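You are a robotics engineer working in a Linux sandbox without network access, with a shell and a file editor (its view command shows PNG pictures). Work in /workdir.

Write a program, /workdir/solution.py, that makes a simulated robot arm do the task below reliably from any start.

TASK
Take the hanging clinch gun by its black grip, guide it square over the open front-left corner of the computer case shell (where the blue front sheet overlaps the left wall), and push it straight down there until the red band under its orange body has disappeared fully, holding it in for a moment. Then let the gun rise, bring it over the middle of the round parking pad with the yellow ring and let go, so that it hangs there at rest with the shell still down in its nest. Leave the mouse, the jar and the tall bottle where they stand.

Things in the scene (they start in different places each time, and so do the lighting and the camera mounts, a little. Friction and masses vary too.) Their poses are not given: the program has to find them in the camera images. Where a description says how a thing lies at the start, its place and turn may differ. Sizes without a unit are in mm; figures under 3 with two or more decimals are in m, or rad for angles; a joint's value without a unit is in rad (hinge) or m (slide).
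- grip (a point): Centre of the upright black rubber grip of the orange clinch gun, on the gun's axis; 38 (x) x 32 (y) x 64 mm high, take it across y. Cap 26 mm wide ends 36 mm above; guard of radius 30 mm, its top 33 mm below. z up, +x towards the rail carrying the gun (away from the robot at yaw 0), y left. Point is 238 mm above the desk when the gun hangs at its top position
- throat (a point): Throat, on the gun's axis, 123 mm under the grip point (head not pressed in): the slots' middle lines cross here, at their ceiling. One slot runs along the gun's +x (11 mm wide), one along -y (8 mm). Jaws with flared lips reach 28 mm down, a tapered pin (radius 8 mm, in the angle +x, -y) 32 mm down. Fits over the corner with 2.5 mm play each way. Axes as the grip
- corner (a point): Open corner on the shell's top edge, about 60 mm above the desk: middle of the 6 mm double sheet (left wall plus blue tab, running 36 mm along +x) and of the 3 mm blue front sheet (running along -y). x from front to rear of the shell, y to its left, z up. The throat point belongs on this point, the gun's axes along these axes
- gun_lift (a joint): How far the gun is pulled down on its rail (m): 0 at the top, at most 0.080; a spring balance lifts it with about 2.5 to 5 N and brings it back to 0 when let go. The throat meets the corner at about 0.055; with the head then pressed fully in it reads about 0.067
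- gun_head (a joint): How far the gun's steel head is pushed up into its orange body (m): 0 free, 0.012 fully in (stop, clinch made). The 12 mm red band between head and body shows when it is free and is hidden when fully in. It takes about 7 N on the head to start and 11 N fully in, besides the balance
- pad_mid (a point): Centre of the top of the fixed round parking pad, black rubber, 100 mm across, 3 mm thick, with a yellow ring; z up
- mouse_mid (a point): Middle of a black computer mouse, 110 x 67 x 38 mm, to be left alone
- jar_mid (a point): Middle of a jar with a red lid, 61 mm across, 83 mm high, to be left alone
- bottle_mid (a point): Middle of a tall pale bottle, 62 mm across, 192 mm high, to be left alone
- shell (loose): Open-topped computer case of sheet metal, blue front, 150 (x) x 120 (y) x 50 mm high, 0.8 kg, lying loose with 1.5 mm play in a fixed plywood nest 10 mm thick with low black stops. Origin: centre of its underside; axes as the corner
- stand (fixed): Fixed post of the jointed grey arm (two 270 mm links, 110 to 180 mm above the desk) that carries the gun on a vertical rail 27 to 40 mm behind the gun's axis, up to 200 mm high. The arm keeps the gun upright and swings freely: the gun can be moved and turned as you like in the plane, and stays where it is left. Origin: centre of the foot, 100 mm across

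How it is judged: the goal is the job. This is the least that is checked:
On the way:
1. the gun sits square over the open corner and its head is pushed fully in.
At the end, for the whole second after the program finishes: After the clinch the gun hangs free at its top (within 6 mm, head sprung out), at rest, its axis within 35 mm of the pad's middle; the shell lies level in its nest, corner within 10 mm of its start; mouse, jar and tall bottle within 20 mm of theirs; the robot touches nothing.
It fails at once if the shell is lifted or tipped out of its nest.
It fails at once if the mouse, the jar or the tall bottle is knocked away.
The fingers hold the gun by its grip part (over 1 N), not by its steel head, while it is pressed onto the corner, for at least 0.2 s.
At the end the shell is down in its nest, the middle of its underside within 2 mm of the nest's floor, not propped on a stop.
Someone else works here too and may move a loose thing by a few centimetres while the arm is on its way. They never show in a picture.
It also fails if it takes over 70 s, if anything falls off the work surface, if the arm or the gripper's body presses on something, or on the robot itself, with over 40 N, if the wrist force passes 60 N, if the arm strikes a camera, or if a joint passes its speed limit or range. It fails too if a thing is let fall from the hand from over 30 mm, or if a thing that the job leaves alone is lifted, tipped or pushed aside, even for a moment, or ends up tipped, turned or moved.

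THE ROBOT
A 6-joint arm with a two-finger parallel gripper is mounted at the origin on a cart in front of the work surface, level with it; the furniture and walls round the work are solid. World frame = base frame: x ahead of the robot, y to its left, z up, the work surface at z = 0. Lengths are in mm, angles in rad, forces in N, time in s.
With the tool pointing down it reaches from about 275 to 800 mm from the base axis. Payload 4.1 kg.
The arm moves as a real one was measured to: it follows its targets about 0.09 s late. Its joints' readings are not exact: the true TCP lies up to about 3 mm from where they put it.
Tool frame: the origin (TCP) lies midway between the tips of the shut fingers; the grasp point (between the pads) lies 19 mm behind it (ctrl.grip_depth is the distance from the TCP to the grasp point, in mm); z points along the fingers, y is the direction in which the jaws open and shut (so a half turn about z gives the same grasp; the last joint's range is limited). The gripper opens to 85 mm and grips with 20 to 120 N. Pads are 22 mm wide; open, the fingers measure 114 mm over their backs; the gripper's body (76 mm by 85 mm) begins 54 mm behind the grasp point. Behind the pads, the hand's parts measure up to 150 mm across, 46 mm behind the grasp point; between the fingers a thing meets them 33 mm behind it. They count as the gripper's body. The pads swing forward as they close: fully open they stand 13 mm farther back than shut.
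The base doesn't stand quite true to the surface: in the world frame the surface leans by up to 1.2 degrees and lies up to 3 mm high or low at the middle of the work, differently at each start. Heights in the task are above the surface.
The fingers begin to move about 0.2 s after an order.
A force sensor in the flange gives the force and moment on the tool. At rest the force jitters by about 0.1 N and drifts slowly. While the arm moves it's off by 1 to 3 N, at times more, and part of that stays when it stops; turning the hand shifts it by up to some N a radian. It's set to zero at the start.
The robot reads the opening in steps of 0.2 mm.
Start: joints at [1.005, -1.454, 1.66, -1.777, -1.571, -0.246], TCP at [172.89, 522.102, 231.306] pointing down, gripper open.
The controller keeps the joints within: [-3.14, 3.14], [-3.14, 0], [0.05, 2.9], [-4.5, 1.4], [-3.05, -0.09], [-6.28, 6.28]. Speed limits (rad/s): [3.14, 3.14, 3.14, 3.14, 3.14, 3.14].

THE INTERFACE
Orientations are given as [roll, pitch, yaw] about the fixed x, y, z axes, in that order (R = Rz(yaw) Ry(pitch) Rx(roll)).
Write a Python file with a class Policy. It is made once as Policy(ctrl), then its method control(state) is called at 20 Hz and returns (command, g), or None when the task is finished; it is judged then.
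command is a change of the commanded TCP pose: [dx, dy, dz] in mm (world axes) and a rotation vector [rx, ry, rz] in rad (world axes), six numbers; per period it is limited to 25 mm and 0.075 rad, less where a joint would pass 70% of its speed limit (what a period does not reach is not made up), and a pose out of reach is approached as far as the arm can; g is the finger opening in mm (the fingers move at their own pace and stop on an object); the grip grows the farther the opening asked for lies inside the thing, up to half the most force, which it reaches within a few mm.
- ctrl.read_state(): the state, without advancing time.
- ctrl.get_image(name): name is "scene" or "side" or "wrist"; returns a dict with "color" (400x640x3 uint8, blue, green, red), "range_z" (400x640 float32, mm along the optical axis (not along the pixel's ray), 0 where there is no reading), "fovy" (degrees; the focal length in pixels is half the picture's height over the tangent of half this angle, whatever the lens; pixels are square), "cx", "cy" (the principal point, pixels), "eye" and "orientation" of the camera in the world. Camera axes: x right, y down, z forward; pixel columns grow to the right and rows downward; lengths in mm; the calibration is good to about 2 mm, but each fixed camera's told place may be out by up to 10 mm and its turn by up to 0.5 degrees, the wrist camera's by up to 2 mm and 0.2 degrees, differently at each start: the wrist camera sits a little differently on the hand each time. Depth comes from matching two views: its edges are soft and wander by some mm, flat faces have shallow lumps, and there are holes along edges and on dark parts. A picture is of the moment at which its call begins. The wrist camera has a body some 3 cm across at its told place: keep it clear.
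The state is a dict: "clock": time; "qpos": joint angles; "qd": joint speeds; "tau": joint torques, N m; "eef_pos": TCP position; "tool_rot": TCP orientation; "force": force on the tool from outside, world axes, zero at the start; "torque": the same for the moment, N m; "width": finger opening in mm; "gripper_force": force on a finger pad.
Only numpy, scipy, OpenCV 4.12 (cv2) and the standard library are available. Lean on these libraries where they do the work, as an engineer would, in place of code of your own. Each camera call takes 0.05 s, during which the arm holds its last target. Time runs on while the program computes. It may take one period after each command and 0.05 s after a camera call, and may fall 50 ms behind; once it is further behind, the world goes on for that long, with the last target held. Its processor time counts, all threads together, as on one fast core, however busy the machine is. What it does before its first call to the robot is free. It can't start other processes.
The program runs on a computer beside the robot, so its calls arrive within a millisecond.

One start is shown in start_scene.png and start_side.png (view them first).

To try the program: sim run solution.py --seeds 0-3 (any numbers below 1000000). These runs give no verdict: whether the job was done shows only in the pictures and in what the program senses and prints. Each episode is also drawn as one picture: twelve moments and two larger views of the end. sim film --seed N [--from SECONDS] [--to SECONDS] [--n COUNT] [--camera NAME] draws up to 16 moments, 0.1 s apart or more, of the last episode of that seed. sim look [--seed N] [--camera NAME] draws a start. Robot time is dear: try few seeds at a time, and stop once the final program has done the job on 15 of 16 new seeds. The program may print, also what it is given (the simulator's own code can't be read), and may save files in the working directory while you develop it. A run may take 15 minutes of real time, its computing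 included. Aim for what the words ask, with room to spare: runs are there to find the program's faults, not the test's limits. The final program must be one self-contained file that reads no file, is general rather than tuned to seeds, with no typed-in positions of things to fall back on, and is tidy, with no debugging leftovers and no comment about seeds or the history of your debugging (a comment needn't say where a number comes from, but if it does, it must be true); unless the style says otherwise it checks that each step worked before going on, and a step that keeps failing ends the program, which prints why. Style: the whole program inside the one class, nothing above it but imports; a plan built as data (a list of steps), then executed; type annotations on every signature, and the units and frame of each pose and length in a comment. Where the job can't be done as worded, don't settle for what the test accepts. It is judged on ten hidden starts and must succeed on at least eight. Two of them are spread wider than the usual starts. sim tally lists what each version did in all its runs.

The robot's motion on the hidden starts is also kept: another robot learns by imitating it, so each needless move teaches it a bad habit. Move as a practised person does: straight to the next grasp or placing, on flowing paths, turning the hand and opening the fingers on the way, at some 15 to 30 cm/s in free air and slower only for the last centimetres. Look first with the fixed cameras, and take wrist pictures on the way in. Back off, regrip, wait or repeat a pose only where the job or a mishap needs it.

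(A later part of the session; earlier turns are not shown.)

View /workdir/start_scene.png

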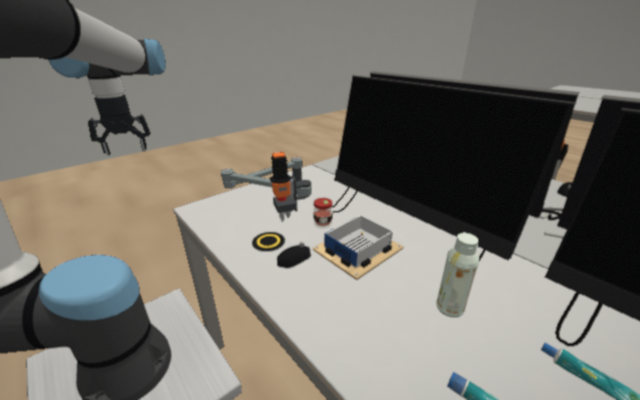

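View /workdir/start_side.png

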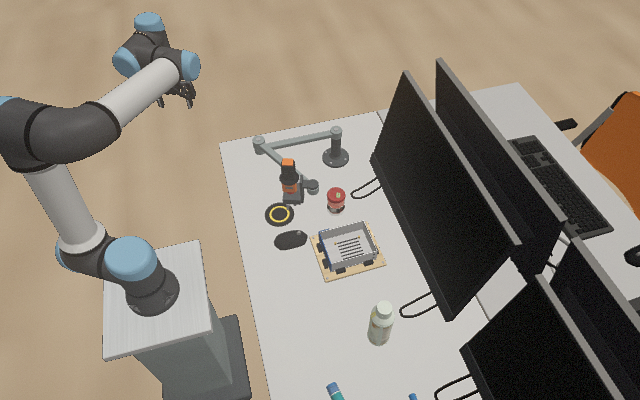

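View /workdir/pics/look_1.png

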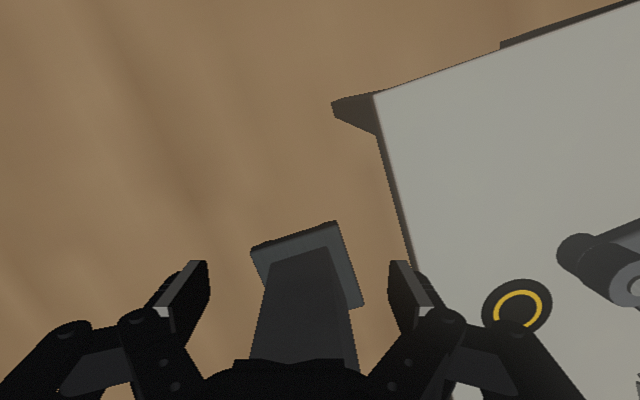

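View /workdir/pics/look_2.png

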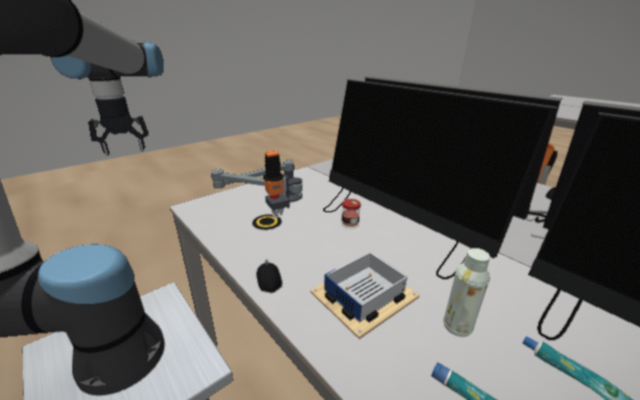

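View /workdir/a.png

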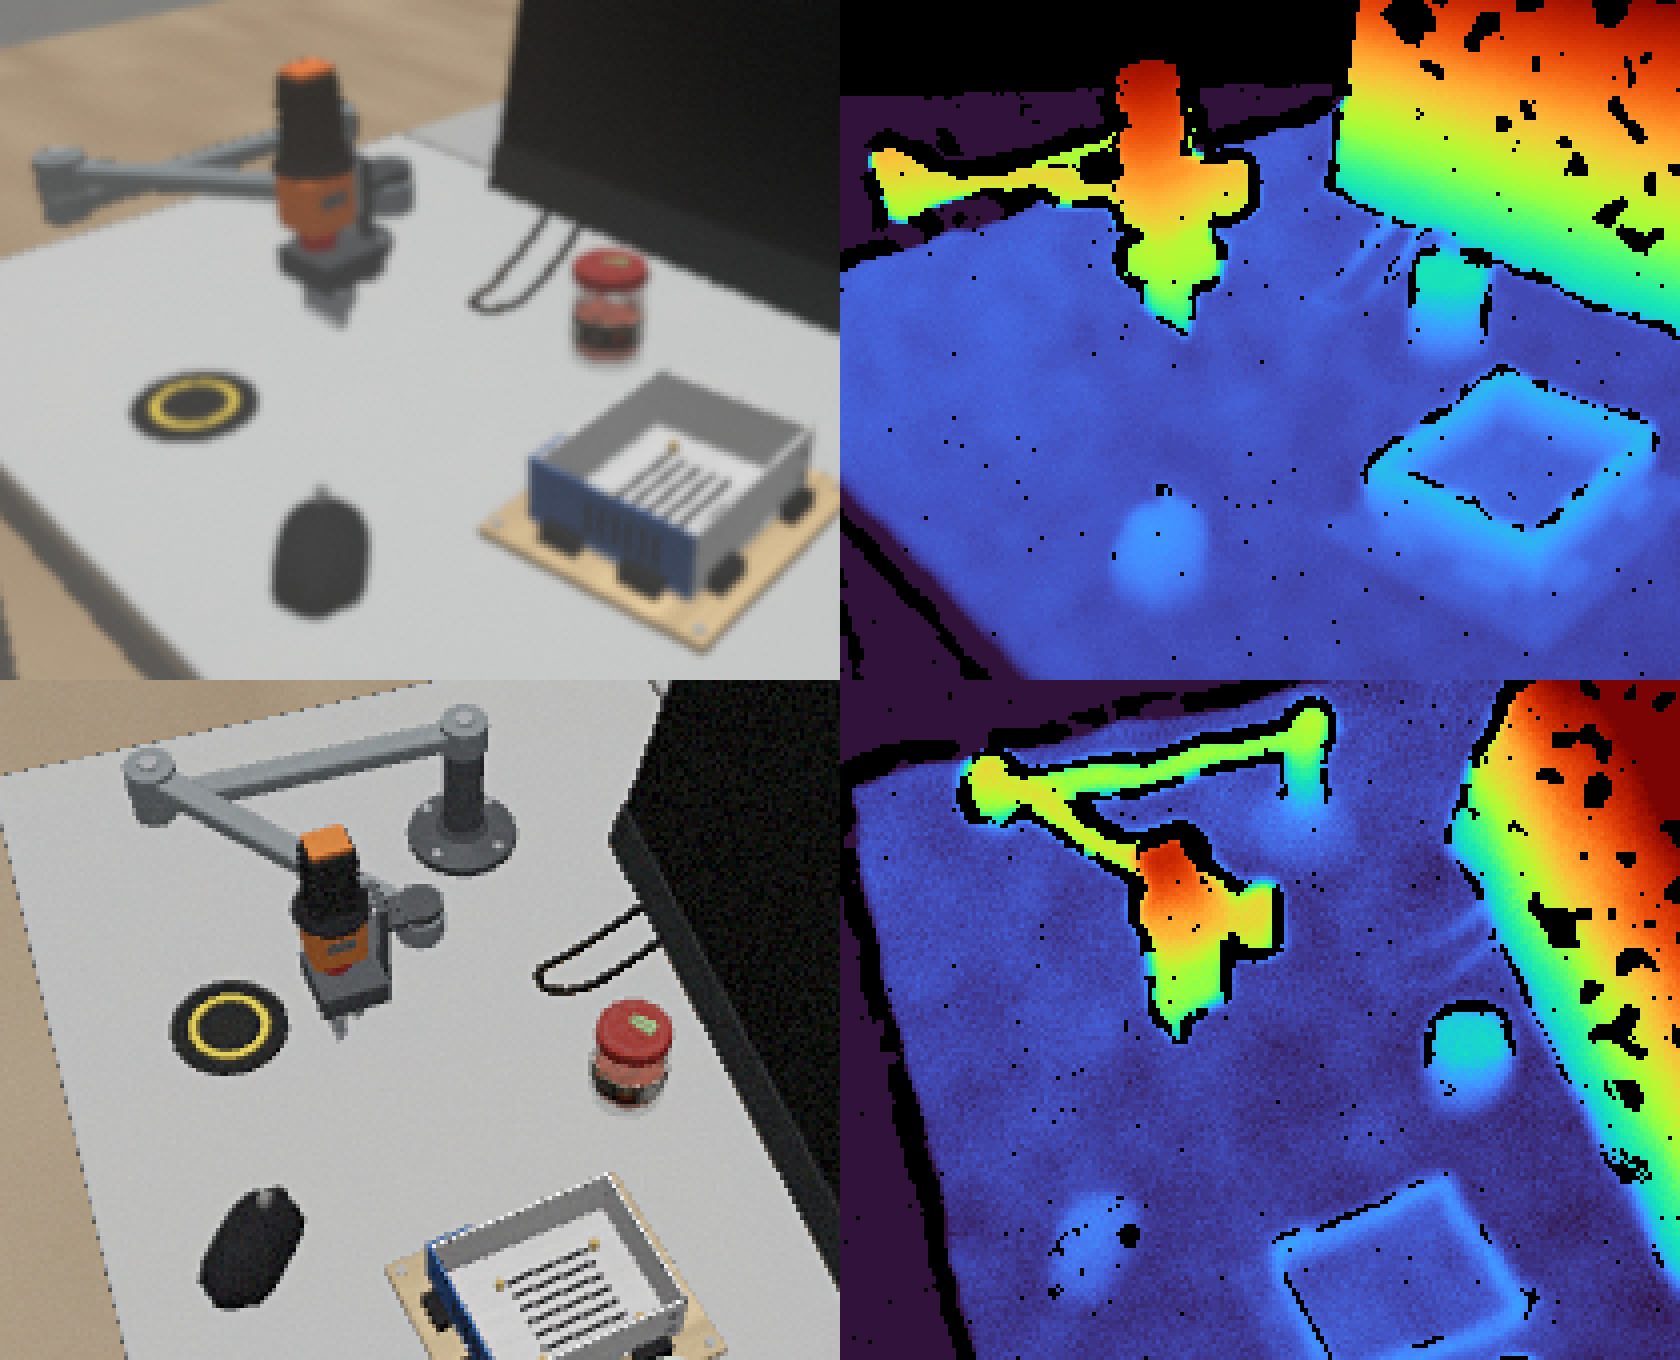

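```bash
cd /workdir; for s in $(seq 0 15); do sim look --seed $s --camera side >/dev/null; done; python3 -c "
import cv2,numpy as np
I=[cv2.resize(cv2.imread(f'pics/look_{s}.png')[80:380,180:480],None,fx=1.5,fy=1.5) for s in range(16)]
cv2.imwrite('a.png',np.vstack([np.hstack(I[i*4:i*4+4]) for i in range(4)]))"
```

View /workdir/a.png

```text
[ WARN:0@0.008] global loadsave.cpp:275 findDecoder imread_('pics/look_0.png'): can't open/read file: check file path/integrity
Traceback (most recent call last):
  File "<string>", line 3, in <module>
    I=[cv2.resize(cv2.imread(f'pics/look_{s}.png')[80:380,180:480],None,fx=1.5,fy=1.5) for s in range(16)]
                  ~~~~~~~~~~~~~~~~~~~~~~~~~~~~~~~~^^^^^^^^^^^^^^^^
TypeError: 'NoneType' object is not subscriptable
```

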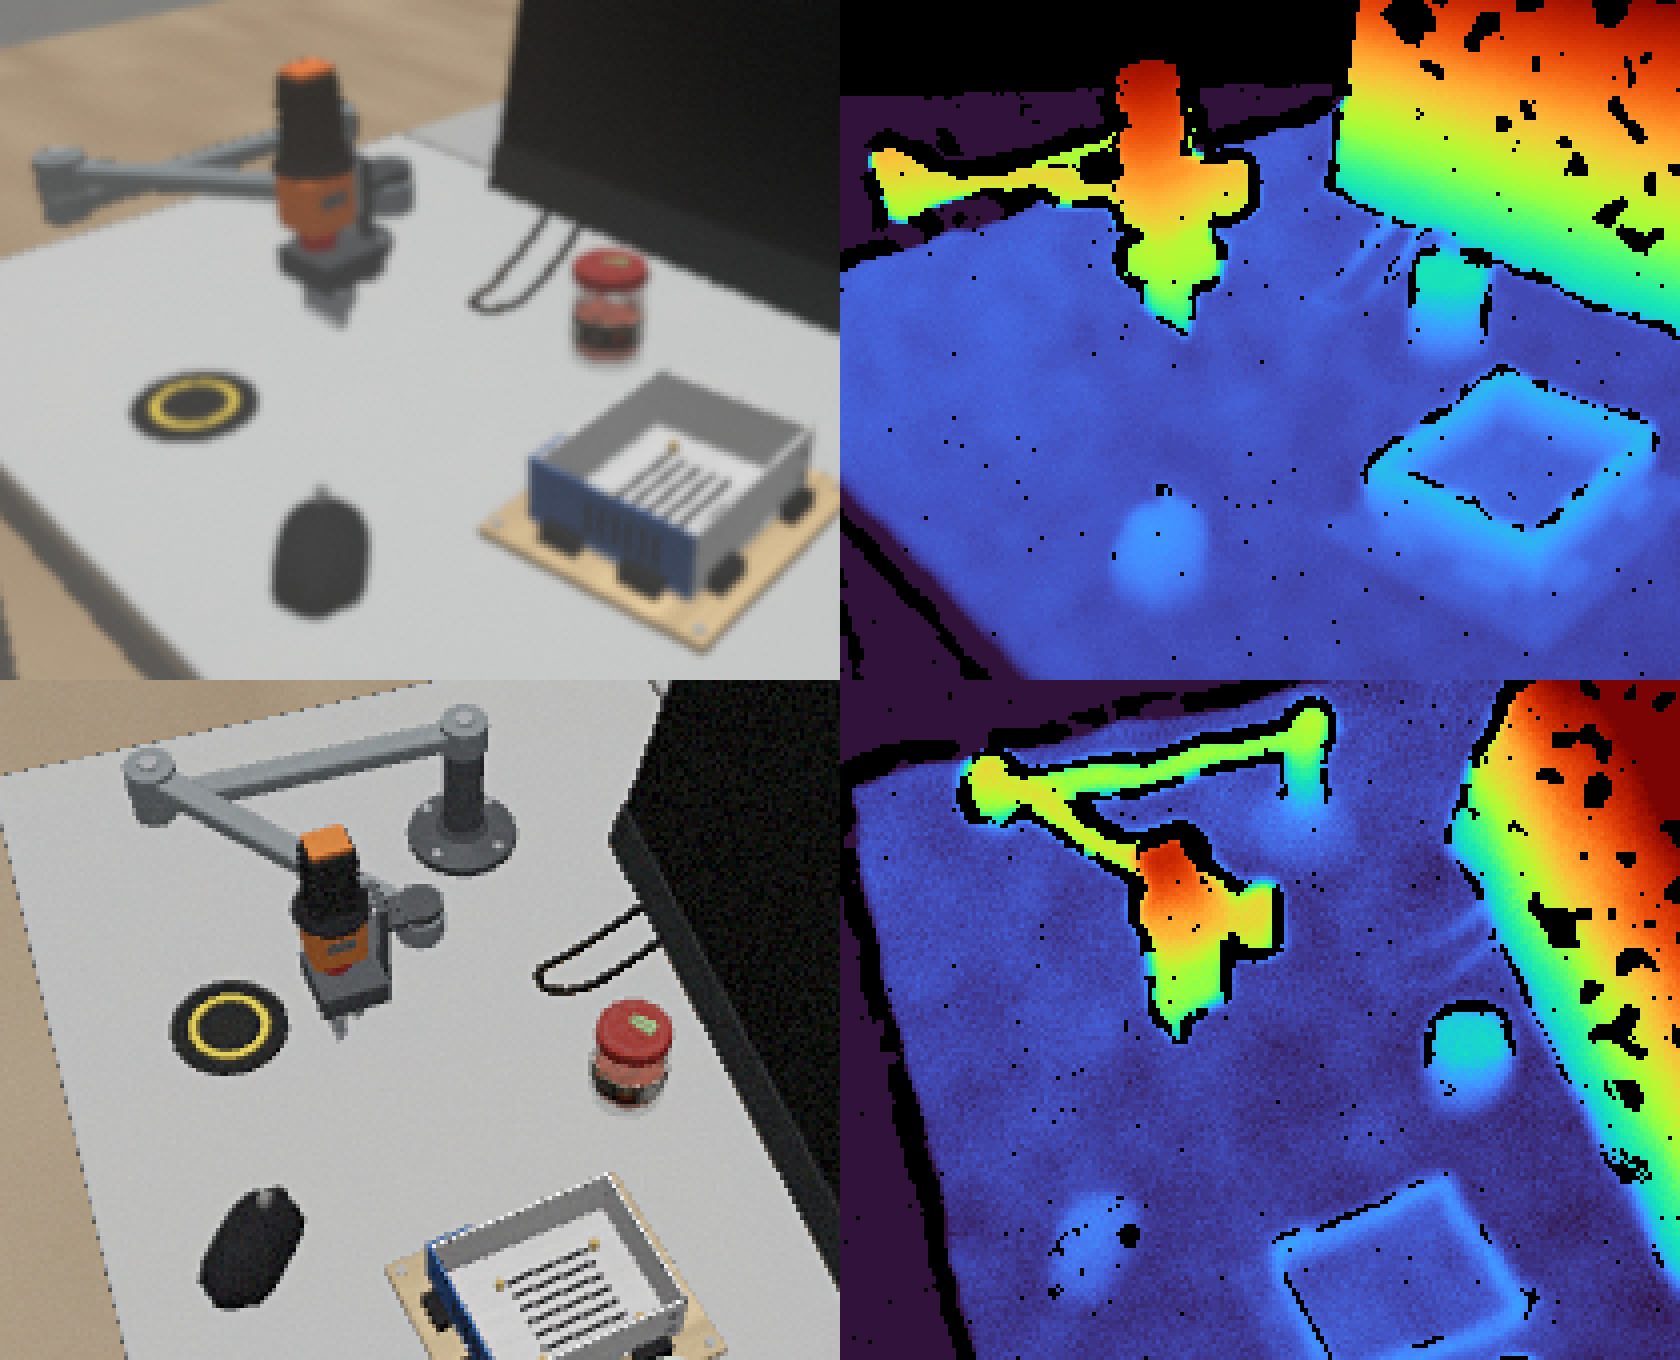

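```bash
cd /workdir; ls pics; python3 -c "
import cv2,numpy as np
I=[cv2.resize(cv2.imread(f'pics/look_{s+3}.png')[80:380,180:480],None,fx=1.5,fy=1.5) for s in range(16)]
cv2.imwrite('a.png',np.vstack([np.hstack(I[i*4:i*4+4]) for i in range(4)]))"
```

View /workdir/a.png

```text
look_1.png
look_10.png
look_11.png
look_12.png
look_13.png
look_14.png
look_15.png
look_16.png
look_17.png
look_18.png
look_2.png
look_3.png
look_4.png
look_5.png
look_6.png
look_7.png
look_8.png
look_9.png
```

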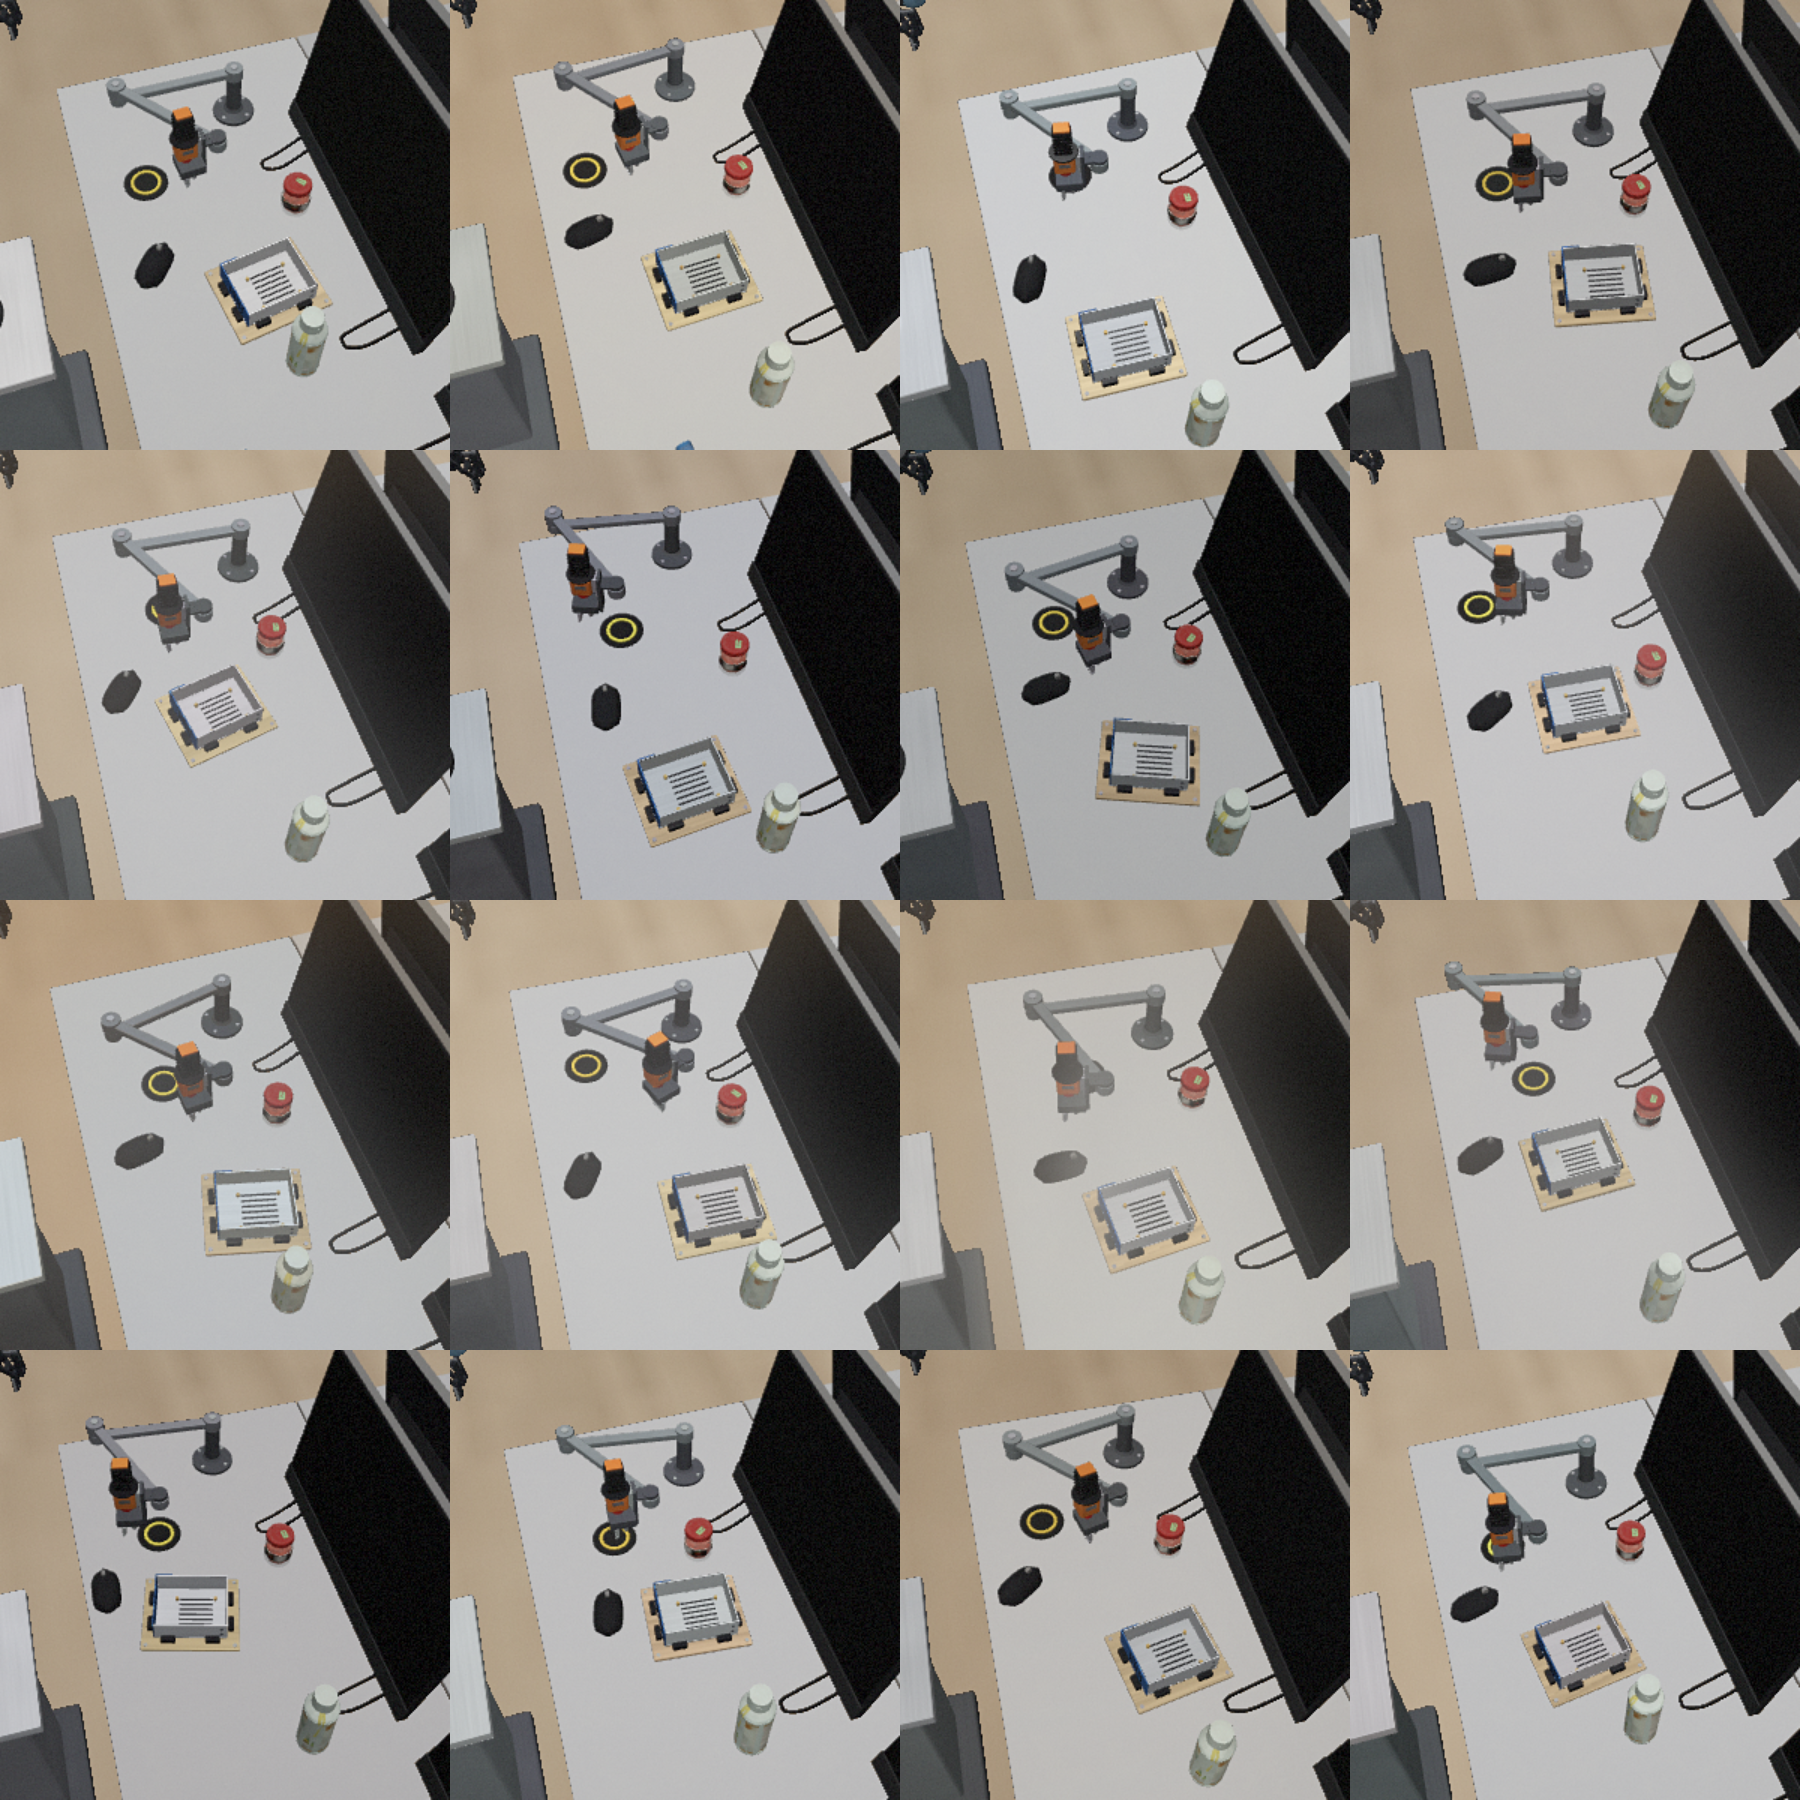

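```bash
cd /workdir; sed -i '/print/d' probe.py; for s in 2 5 9 10 12; do sim run probe.py --seeds $s | head -1; done; cat > t.py <<'E'
from u import *
import glob
for k in range(6):
  d=pickle.load(open(f'd/p{k}.pkl','rb'))
  for n in('scene','side'):
    im=d[n];P=cloud(im);hsv=cv2.cvtColor(im['color'],cv2.COLOR_BGR2HSV).astype(int);H,S,V=hsv.transpose(2,0,1)
    ok=(im['range_z']>0)&(P[...,0]>250)&(P[...,0]<800)&(abs(P[...,1])<500)
    z=P[...,2]
    m=ok&(abs(z)<30)&(S<40)&(V>120); Q=P[m]
    for t in(30,8,4):
        c=np.linalg.lstsq(np.c_[Q[:,:2]-[500,0],np.ones(len(Q))],Q[:,2],rcond=None)[0]; r=Q[:,2]-np.c_[Q[:,:2]-[500,0],np.ones(len(Q))]@c; Q=Q[abs(r)<t]
    print(k,n,'plane',c.round(4),r.std().round(2))
    for nm,m in dict(cap=(H>4)&(H<22)&(S>70)&(z>240)&(z<300),blue=(H>98)&(H<125)&(S>60)&(z>15)&(z<75)&(P[...,1]>-300),ring=(H>21)&(H<36)&(S>80)&(abs(z)<20)&(P[...,1]>50),red=((H<6)|(H>170))&(S>90)&(z>65)&(z<100)).items():
        m=m&ok
        if m.sum(): print('   ',nm,m.sum(),np.median(P[m],0).round(0),np.median(hsv[m],0))
E
python3 t.py
```

```text
seed 2: ran (1.45 s)
seed 5: ran (1.45 s)
seed 9: ran (1.45 s)
seed 10: ran (1.45 s)
seed 12: ran (1.45 s)
0 scene plane [-5.3000e-03  1.8000e-02  7.2524e+00] 1.98
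    cap 66 [492. 133. 283.] [ 11.  158.  172.5]
    blue 448 [ 511. -129.   48.] [111.  81.  92.]
    ring 162 [417. 216.  14.] [ 24. 122. 152.]
    red 121 [704.  50.  85.] [  1. 136. 150.]
0 side plane [-0.0071  0.0161 -2.3195] 3.31
    cap 46 [491. 148. 262.] [ 13.5 174.  183.5]
    blue 164 [ 505. -119.   30.] [108. 161.  76.]
    ring 149 [411. 221.   7.] [ 25. 148. 179.]
    red 148 [697.  55.  73.] [  1. 159. 160.]
1 scene plane [ 0.0051  0.0216 -4.1033] 1.9
    cap 63 [457. 156. 270.] [ 11. 177. 160.]
    blue 527 [ 408. -174.   32.] [109. 158.  64.]
    ring 163 [482. 257.   5.] [ 23. 152. 120.]
    red 107 [675.  65.  77.] [  1. 165. 137.]
1 side plane [ 0.0108  0.0193 -1.1161] 3.45
    cap 44 [465. 164. 268.] [ 15. 154. 233.]
    blue 74 [ 424. -142.   28.] [109.  134.5  99. ]
    ring 1 [692. 200.   3.] [ 24. 102.  25.]
    red 203 [693.  69.  79.] [  1. 155. 174.]
2 scene plane [-3.1000e-03  1.3200e-02 -4.2301e+00] 1.89
    cap 60 [390. 238. 271.] [ 11. 180. 198.]
    blue 734 [ 428. -185.   35.] [109. 163.  68.]
    ring 223 [462. 236.   1.] [ 26. 153. 126.]
    red 127 [665.  71.  76.] [  1. 163. 144.]
2 side plane [ 0.0007  0.0203 -0.3136] 3.28
    cap 71 [394. 238. 273.] [ 15. 174. 212.]
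    blue 114 [ 425. -159.   32.] [108. 151.  64.]
    ring 148 [460. 236.   9.] [ 28. 144. 187.]
    red 197 [669.  73.  79.] [  1. 160. 153.]
3 scene plane [-1.0500e-02 -1.6000e-03  2.8425e+00] 1.89
    cap 62 [532.  89. 275.] [ 11.  181.5 191. ]
    blue 583 [ 518. -141.   42.] [109. 164.  66.]
    ring 156 [410. 288.   8.] [ 22.  159.  145.5]
    red 140 [676.  62.  82.] [  1.  163.  146.5]
3 side plane [-1.3200e-02 -1.9000e-03  2.4708e+00] 3.34
    cap 60 [529.  90. 271.] [ 14.5 149.  225. ]
    blue 61 [ 519. -107.   36.] [109.  89. 141.]
    ring 114 [407. 281.   8.] [ 24.  134.  210.5]
    red 188 [679.  66.  78.] [  1. 128. 169.]
4 scene plane [-0.0104  0.0113  8.4073] 1.91
    cap 50 [439.  84. 279.] [ 10. 159. 161.]
    blue 539 [ 465. -147.   48.] [110.  92. 105.]
    ring 95 [482. 226.  16.] [ 23. 123. 148.]
    red 110 [704. 102.  84.] [  2. 141. 147.]
4 side plane [-0.017   0.013   4.1073] 3.33
    cap 69 [441.  99. 279.] [ 11. 132. 209.]
    blue 12 [ 464. -106.   39.] [110.   72.  170.5]
    red 185 [704. 118.  81.] [  2. 125. 165.]
5 scene plane [ 0.0181 -0.015  -3.3384] 1.85
    cap 53 [390. 200. 260.] [ 11. 167. 121.]
    blue 202 [407.  18.  35.] [109.  142.   53.5]
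    ring 217 [459. 223.  -6.] [ 25. 155. 135.]
    red 111 [686.  84.  79.] [  1. 135. 151.]
5 side plane [ 0.0133 -0.0098  4.464 ] 3.27
    cap 137 [795.  90. 261.] [ 14. 174.  16.]
    blue 119 [405.  26.  36.] [108. 136.  59.]
    ring 147 [457. 223.   5.] [ 27. 148. 155.]
    red 171 [691.  90.  80.] [  1. 163. 151.]
```

```bash
cd /workdir; cat > probe2.py <<'E'
import numpy as np, pickle
from scipy.spatial.transform import Rotation as Rot
class Policy:
    def __init__(s, ctrl):
        s.c=ctrl; s.g=s.run(); s.L=[]
    def control(s, st):
        s.st=st
        return next(s.g,None)
    def go(s,p,yaw,T):
        p0=s.p.copy(); y0=s.y; n=int(T*20)
        for i in range(1,n+1):
            t=i/n; a=t*t*(3-2*t); q=p0+(np.array(p)-p0)*a; y=y0+(yaw-y0)*a
            c=np.r_[q-s.p,0,0,y-s.y]; s.p=q; s.y=y
            yield c,85
        for i in range(5): yield np.zeros(6),85
        s.L.append((s.c.read_state(),s.c.get_image('wrist'))); print(p,yaw,s.st['eef_pos'],s.st['tool_rot'],s.st['force'])
    def run(s):
        s.p=s.st['eef_pos'].copy(); s.y=s.st['tool_rot'][2]
        yield from s.go([300,380,320],1.25,1.2)
        yield from s.go([491,140,320],0.1,1.8)
        yield from s.go([491,140,320],3.24,2.5)
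        yield from s.go([491,140,240],3.24,1)
        yield from s.go([491,140,320],3.24,1)
        yield from s.go([490,0,320],3.24,1)
        yield from s.go([490,0,230],3.24,1)
        yield from s.go([490,-70,230],3.24,1)
        pickle.dump(s.L,open('/workdir/d/w0.pkl','wb'))
E
sim run probe2.py --seeds 0; python3 -c "
from u import *
L=pickle.load(open('d/w0.pkl','rb'))
I=[np.hstack([L[i][1]['color'],hm(L[i][1]),L[j][1]['color']]) for i,j in((1,0),(2,4),(3,5),(6,7))]
cv2.imwrite('a.png',np.vstack(I))"
```

View /workdir/a.png

```text
seed 0: ran (14.2 s)
  peaks (forces smoothed over 0.04 s; joint_speed as a share of its limit): {'wrist_N': 0.93, 'joint_speed': 0.47}
  printed:
    [300, 380, 320] 1.25 [300.02823663 379.99662102 320.0208777 ] [ 3.14155933e+00 -3.96617970e-05  1.24986000e+00] [-0.35207701  0.22735801  0.11959113]
    [491, 140, 320] 0.1 [491.00508518 139.99230508 319.97965526] [3.14158198e+00 5.74839538e-05 9.99720001e-02] [ 3.50962556 -3.83838622 -0.13857186]
    [491, 140, 320] 3.24 [491.00072981 140.02311372 320.00449507] [ 3.14156025e+00 -2.90508489e-06  2.95126800e+00] [-6.63585994 -4.35187684 -0.51027612]
    [491, 140, 240] 3.24 [490.99547342 140.00531206 239.99222956] [ 3.14157231e+00 -6.16769957e-05  2.95130400e+00] [-6.1157809  -5.17604024 -0.11398273]
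    [491, 140, 320] 3.24 [491.00253029 140.00738004 320.00449493] [-3.14158979e+00  4.33691410e-06  2.95130400e+00] [-6.92387872 -4.70826075 -0.42606732]
    [490, 0, 320] 3.24 [ 4.89998735e+02 -2.07202445e-02  3.20012873e+02] [-3.14157568e+00  1.42572490e-05  2.95125600e+00] [-6.88852537 -4.21356702  0.20013943]
    [490, 0, 230] 3.24 [4.89986739e+02 1.20897756e-02 2.29990326e+02] [-3.14158400e+00 -8.13825166e-05  2.95135200e+00] [-6.93172641 -4.54710578 -0.13640449]
    [490, -70, 230] 3.24 [490.00631756 -69.99106215 229.99563654] [ 3.14157098e+00 -3.56636929e-06  2.95128000e+00] [-6.65545199 -4.43458798 -0.21901407]
seed 0 drawn, picture: /workdir/pics/film_7_0.png
1 run
```

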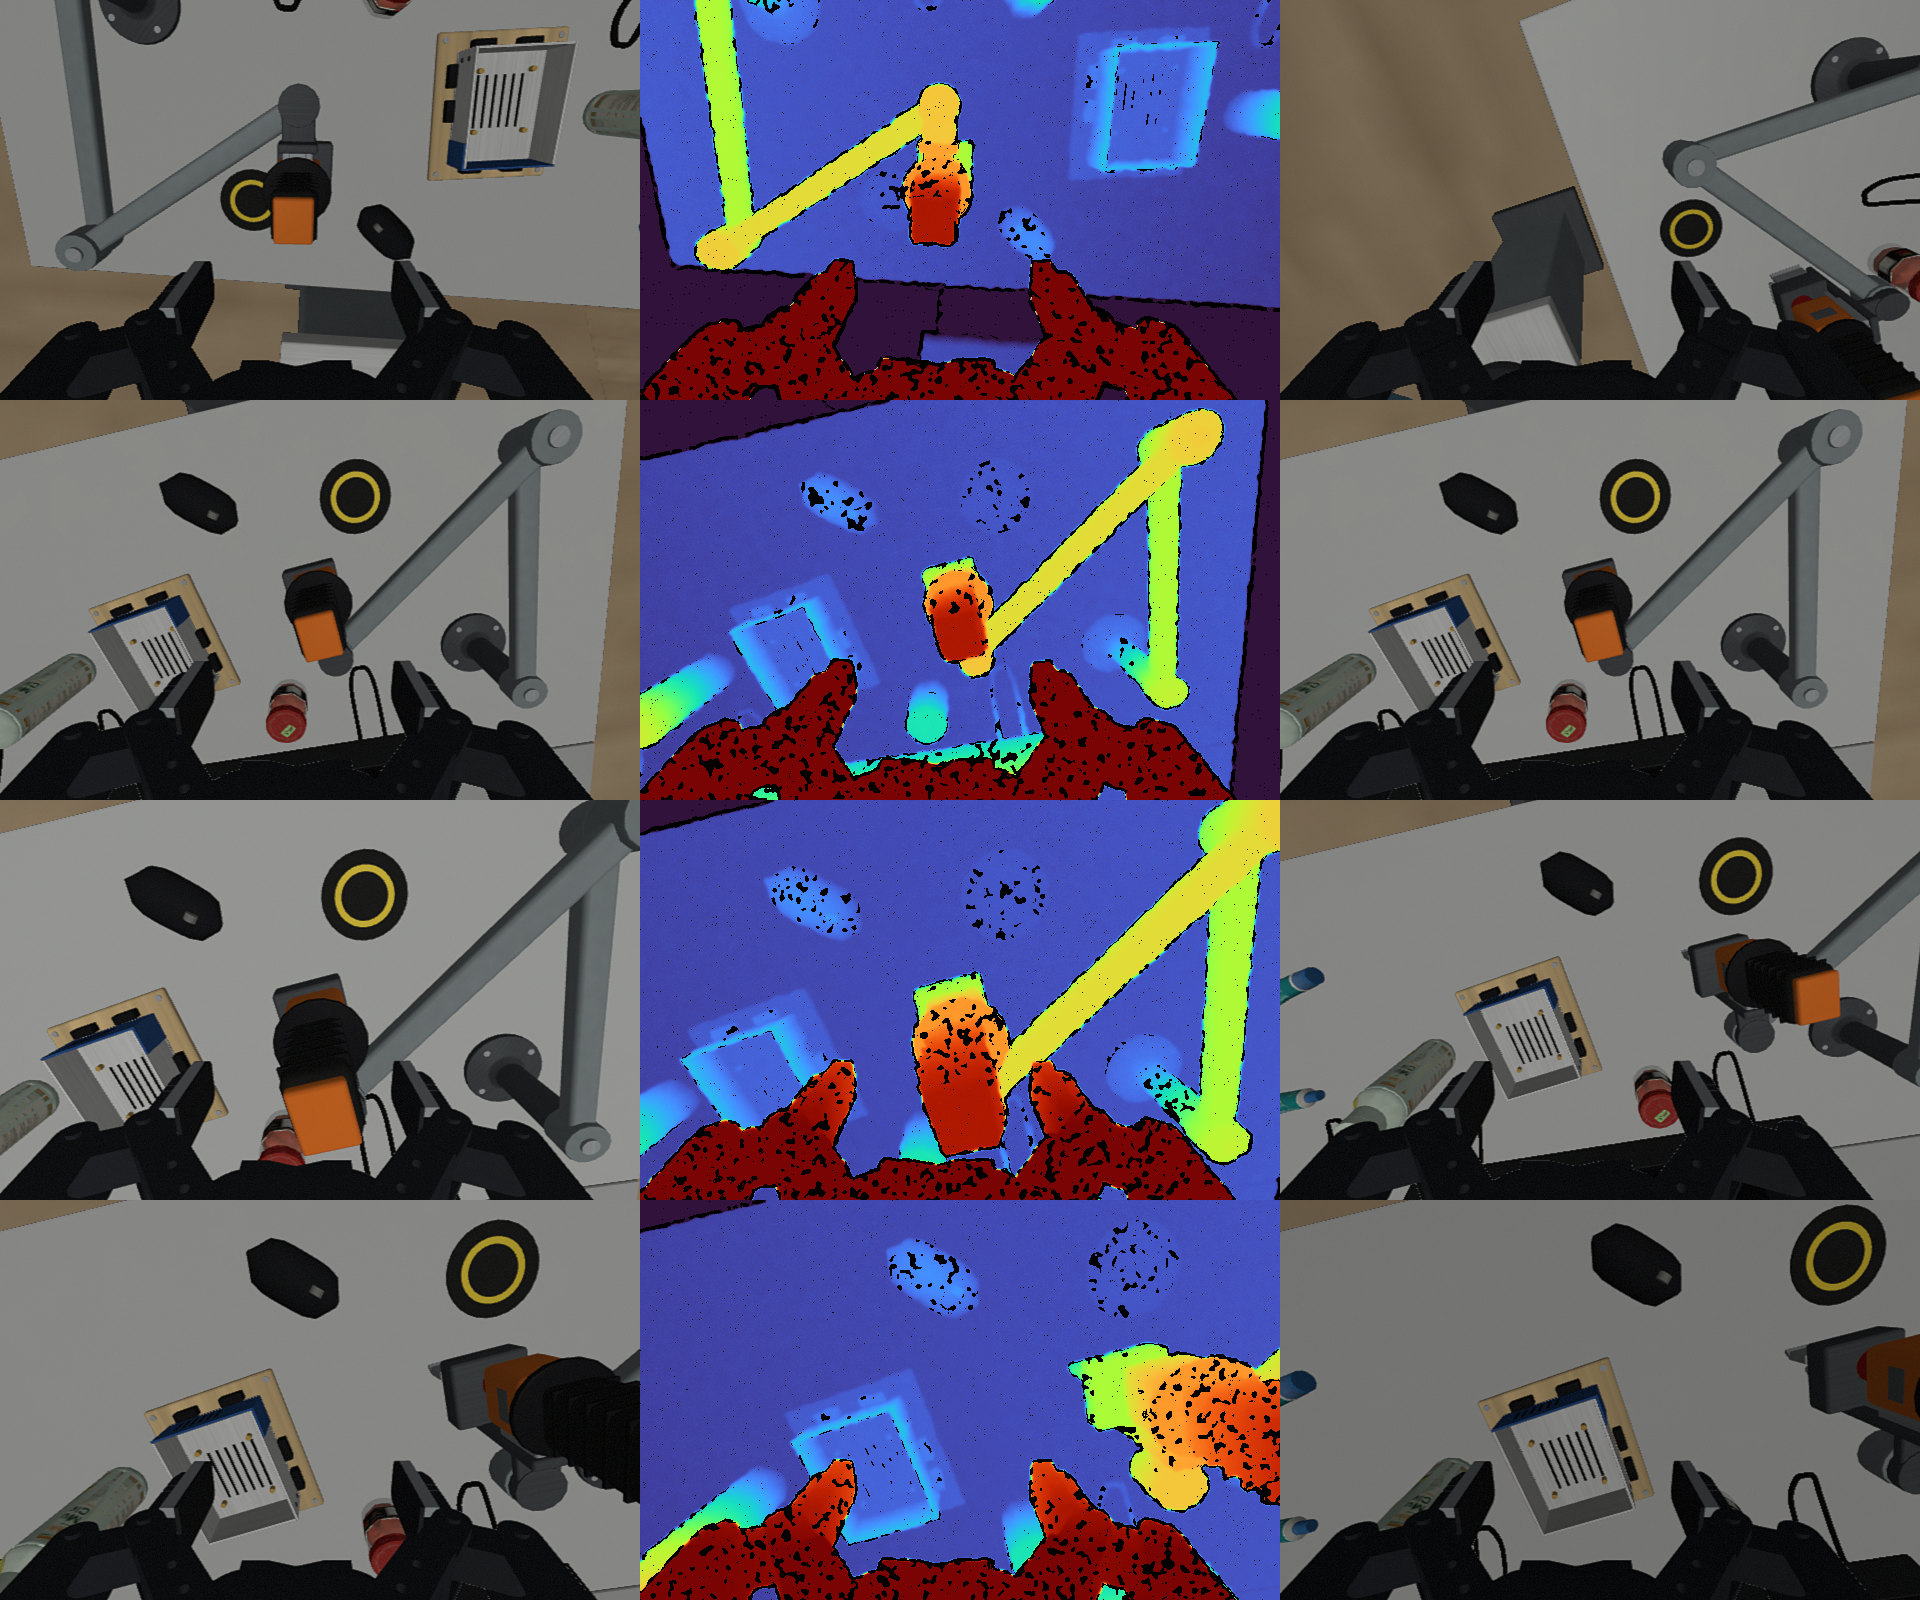

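```bash
cd /workdir; python3 -c "
from u import *
L=pickle.load(open('d/w0.pkl','rb'))
im=L[1][1]; c=np.clip(im['color']*1.5,0,255).astype('u1')
z=lambda a,x,y:cv2.resize(a[y:y+180,x:x+180],None,fx=5,fy=5,interpolation=cv2.INTER_NEAREST)
cv2.imwrite('a.png',np.vstack([np.hstack([z(c,410,15),z(hm(im,-10,80),410,15)]),np.hstack([z(c,210,75),z(hm(im,120,290),210,75)])]))
for st,im in L:
  P=cloud(im);hsv=cv2.cvtColor(im['color'],cv2.COLOR_BGR2HSV).astype(int);H,S,V=hsv.transpose(2,0,1)
  ok=(im['range_z']>0);z=P[...,2]
  m=ok&(abs(z)<30)&(S<40)&(V>60)&(P[...,0]>330); Q=P[m]
  for t in(30,8,4,2,2):
     A=np.c_[Q[:,:2]-[500,0],np.ones(len(Q))];c=np.linalg.lstsq(A,Q[:,2],rcond=None)[0]; r=Q[:,2]-A@c; Q=Q[abs(r)<t]
  m=ok&(H>4)&(H<22)&(S>100)&(z>255)
  R=Rot.from_euler('xyz',st['tool_rot']);
  print(c.round(4),r.std().round(2),m.sum(),np.median(P[m],0) if m.sum() else 0,R.inv().apply(im['eye']-st['eef_pos']))
"
```

View /workdir/a.png

```text
[-1.9000e-03  1.4400e-02  3.5455e+00] 0.85 252 [497.67073333 162.05193733 276.28920791] [  77.83153106    5.79344951 -142.71346504]
[1.5000e-03 1.4700e-02 4.5157e+00] 0.85 1964 [497.90350481 146.96549159 279.87721457] [  77.8256331     5.80024146 -142.73551379]
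[1.2000e-03 1.1100e-02 4.9884e+00] 0.85 1878 [496.16439304 149.31951413 279.81017181] [  77.83141148    5.79919467 -142.72245363]
[1.1000e-03 1.1100e-02 4.7967e+00] 0.79 4450 [494.95320492 149.59565246 279.66993381] [  77.83648253    5.81373855 -142.72389291]
[1.2000e-03 1.1100e-02 4.9929e+00] 0.85 1875 [496.14261007 149.27164023 279.86374952] [  77.83574835    5.80671293 -142.72621187]
[1.400e-03 1.040e-02 4.975e+00] 0.85 2171 [495.16376331 146.42698368 279.60355438] [  77.82766027    5.80915528 -142.71304738]
[1.5000e-03 1.0400e-02 4.7593e+00] 0.78 58 [493.7342419  132.59843495 261.03055153] [  77.82911477    5.80765639 -142.72393069]
[1.6000e-03 1.0000e-02 4.6791e+00] 0.77 74 [481.79670328 -95.2987754  277.26294488] [  77.83728182    5.79551721 -142.7274468 ]
```

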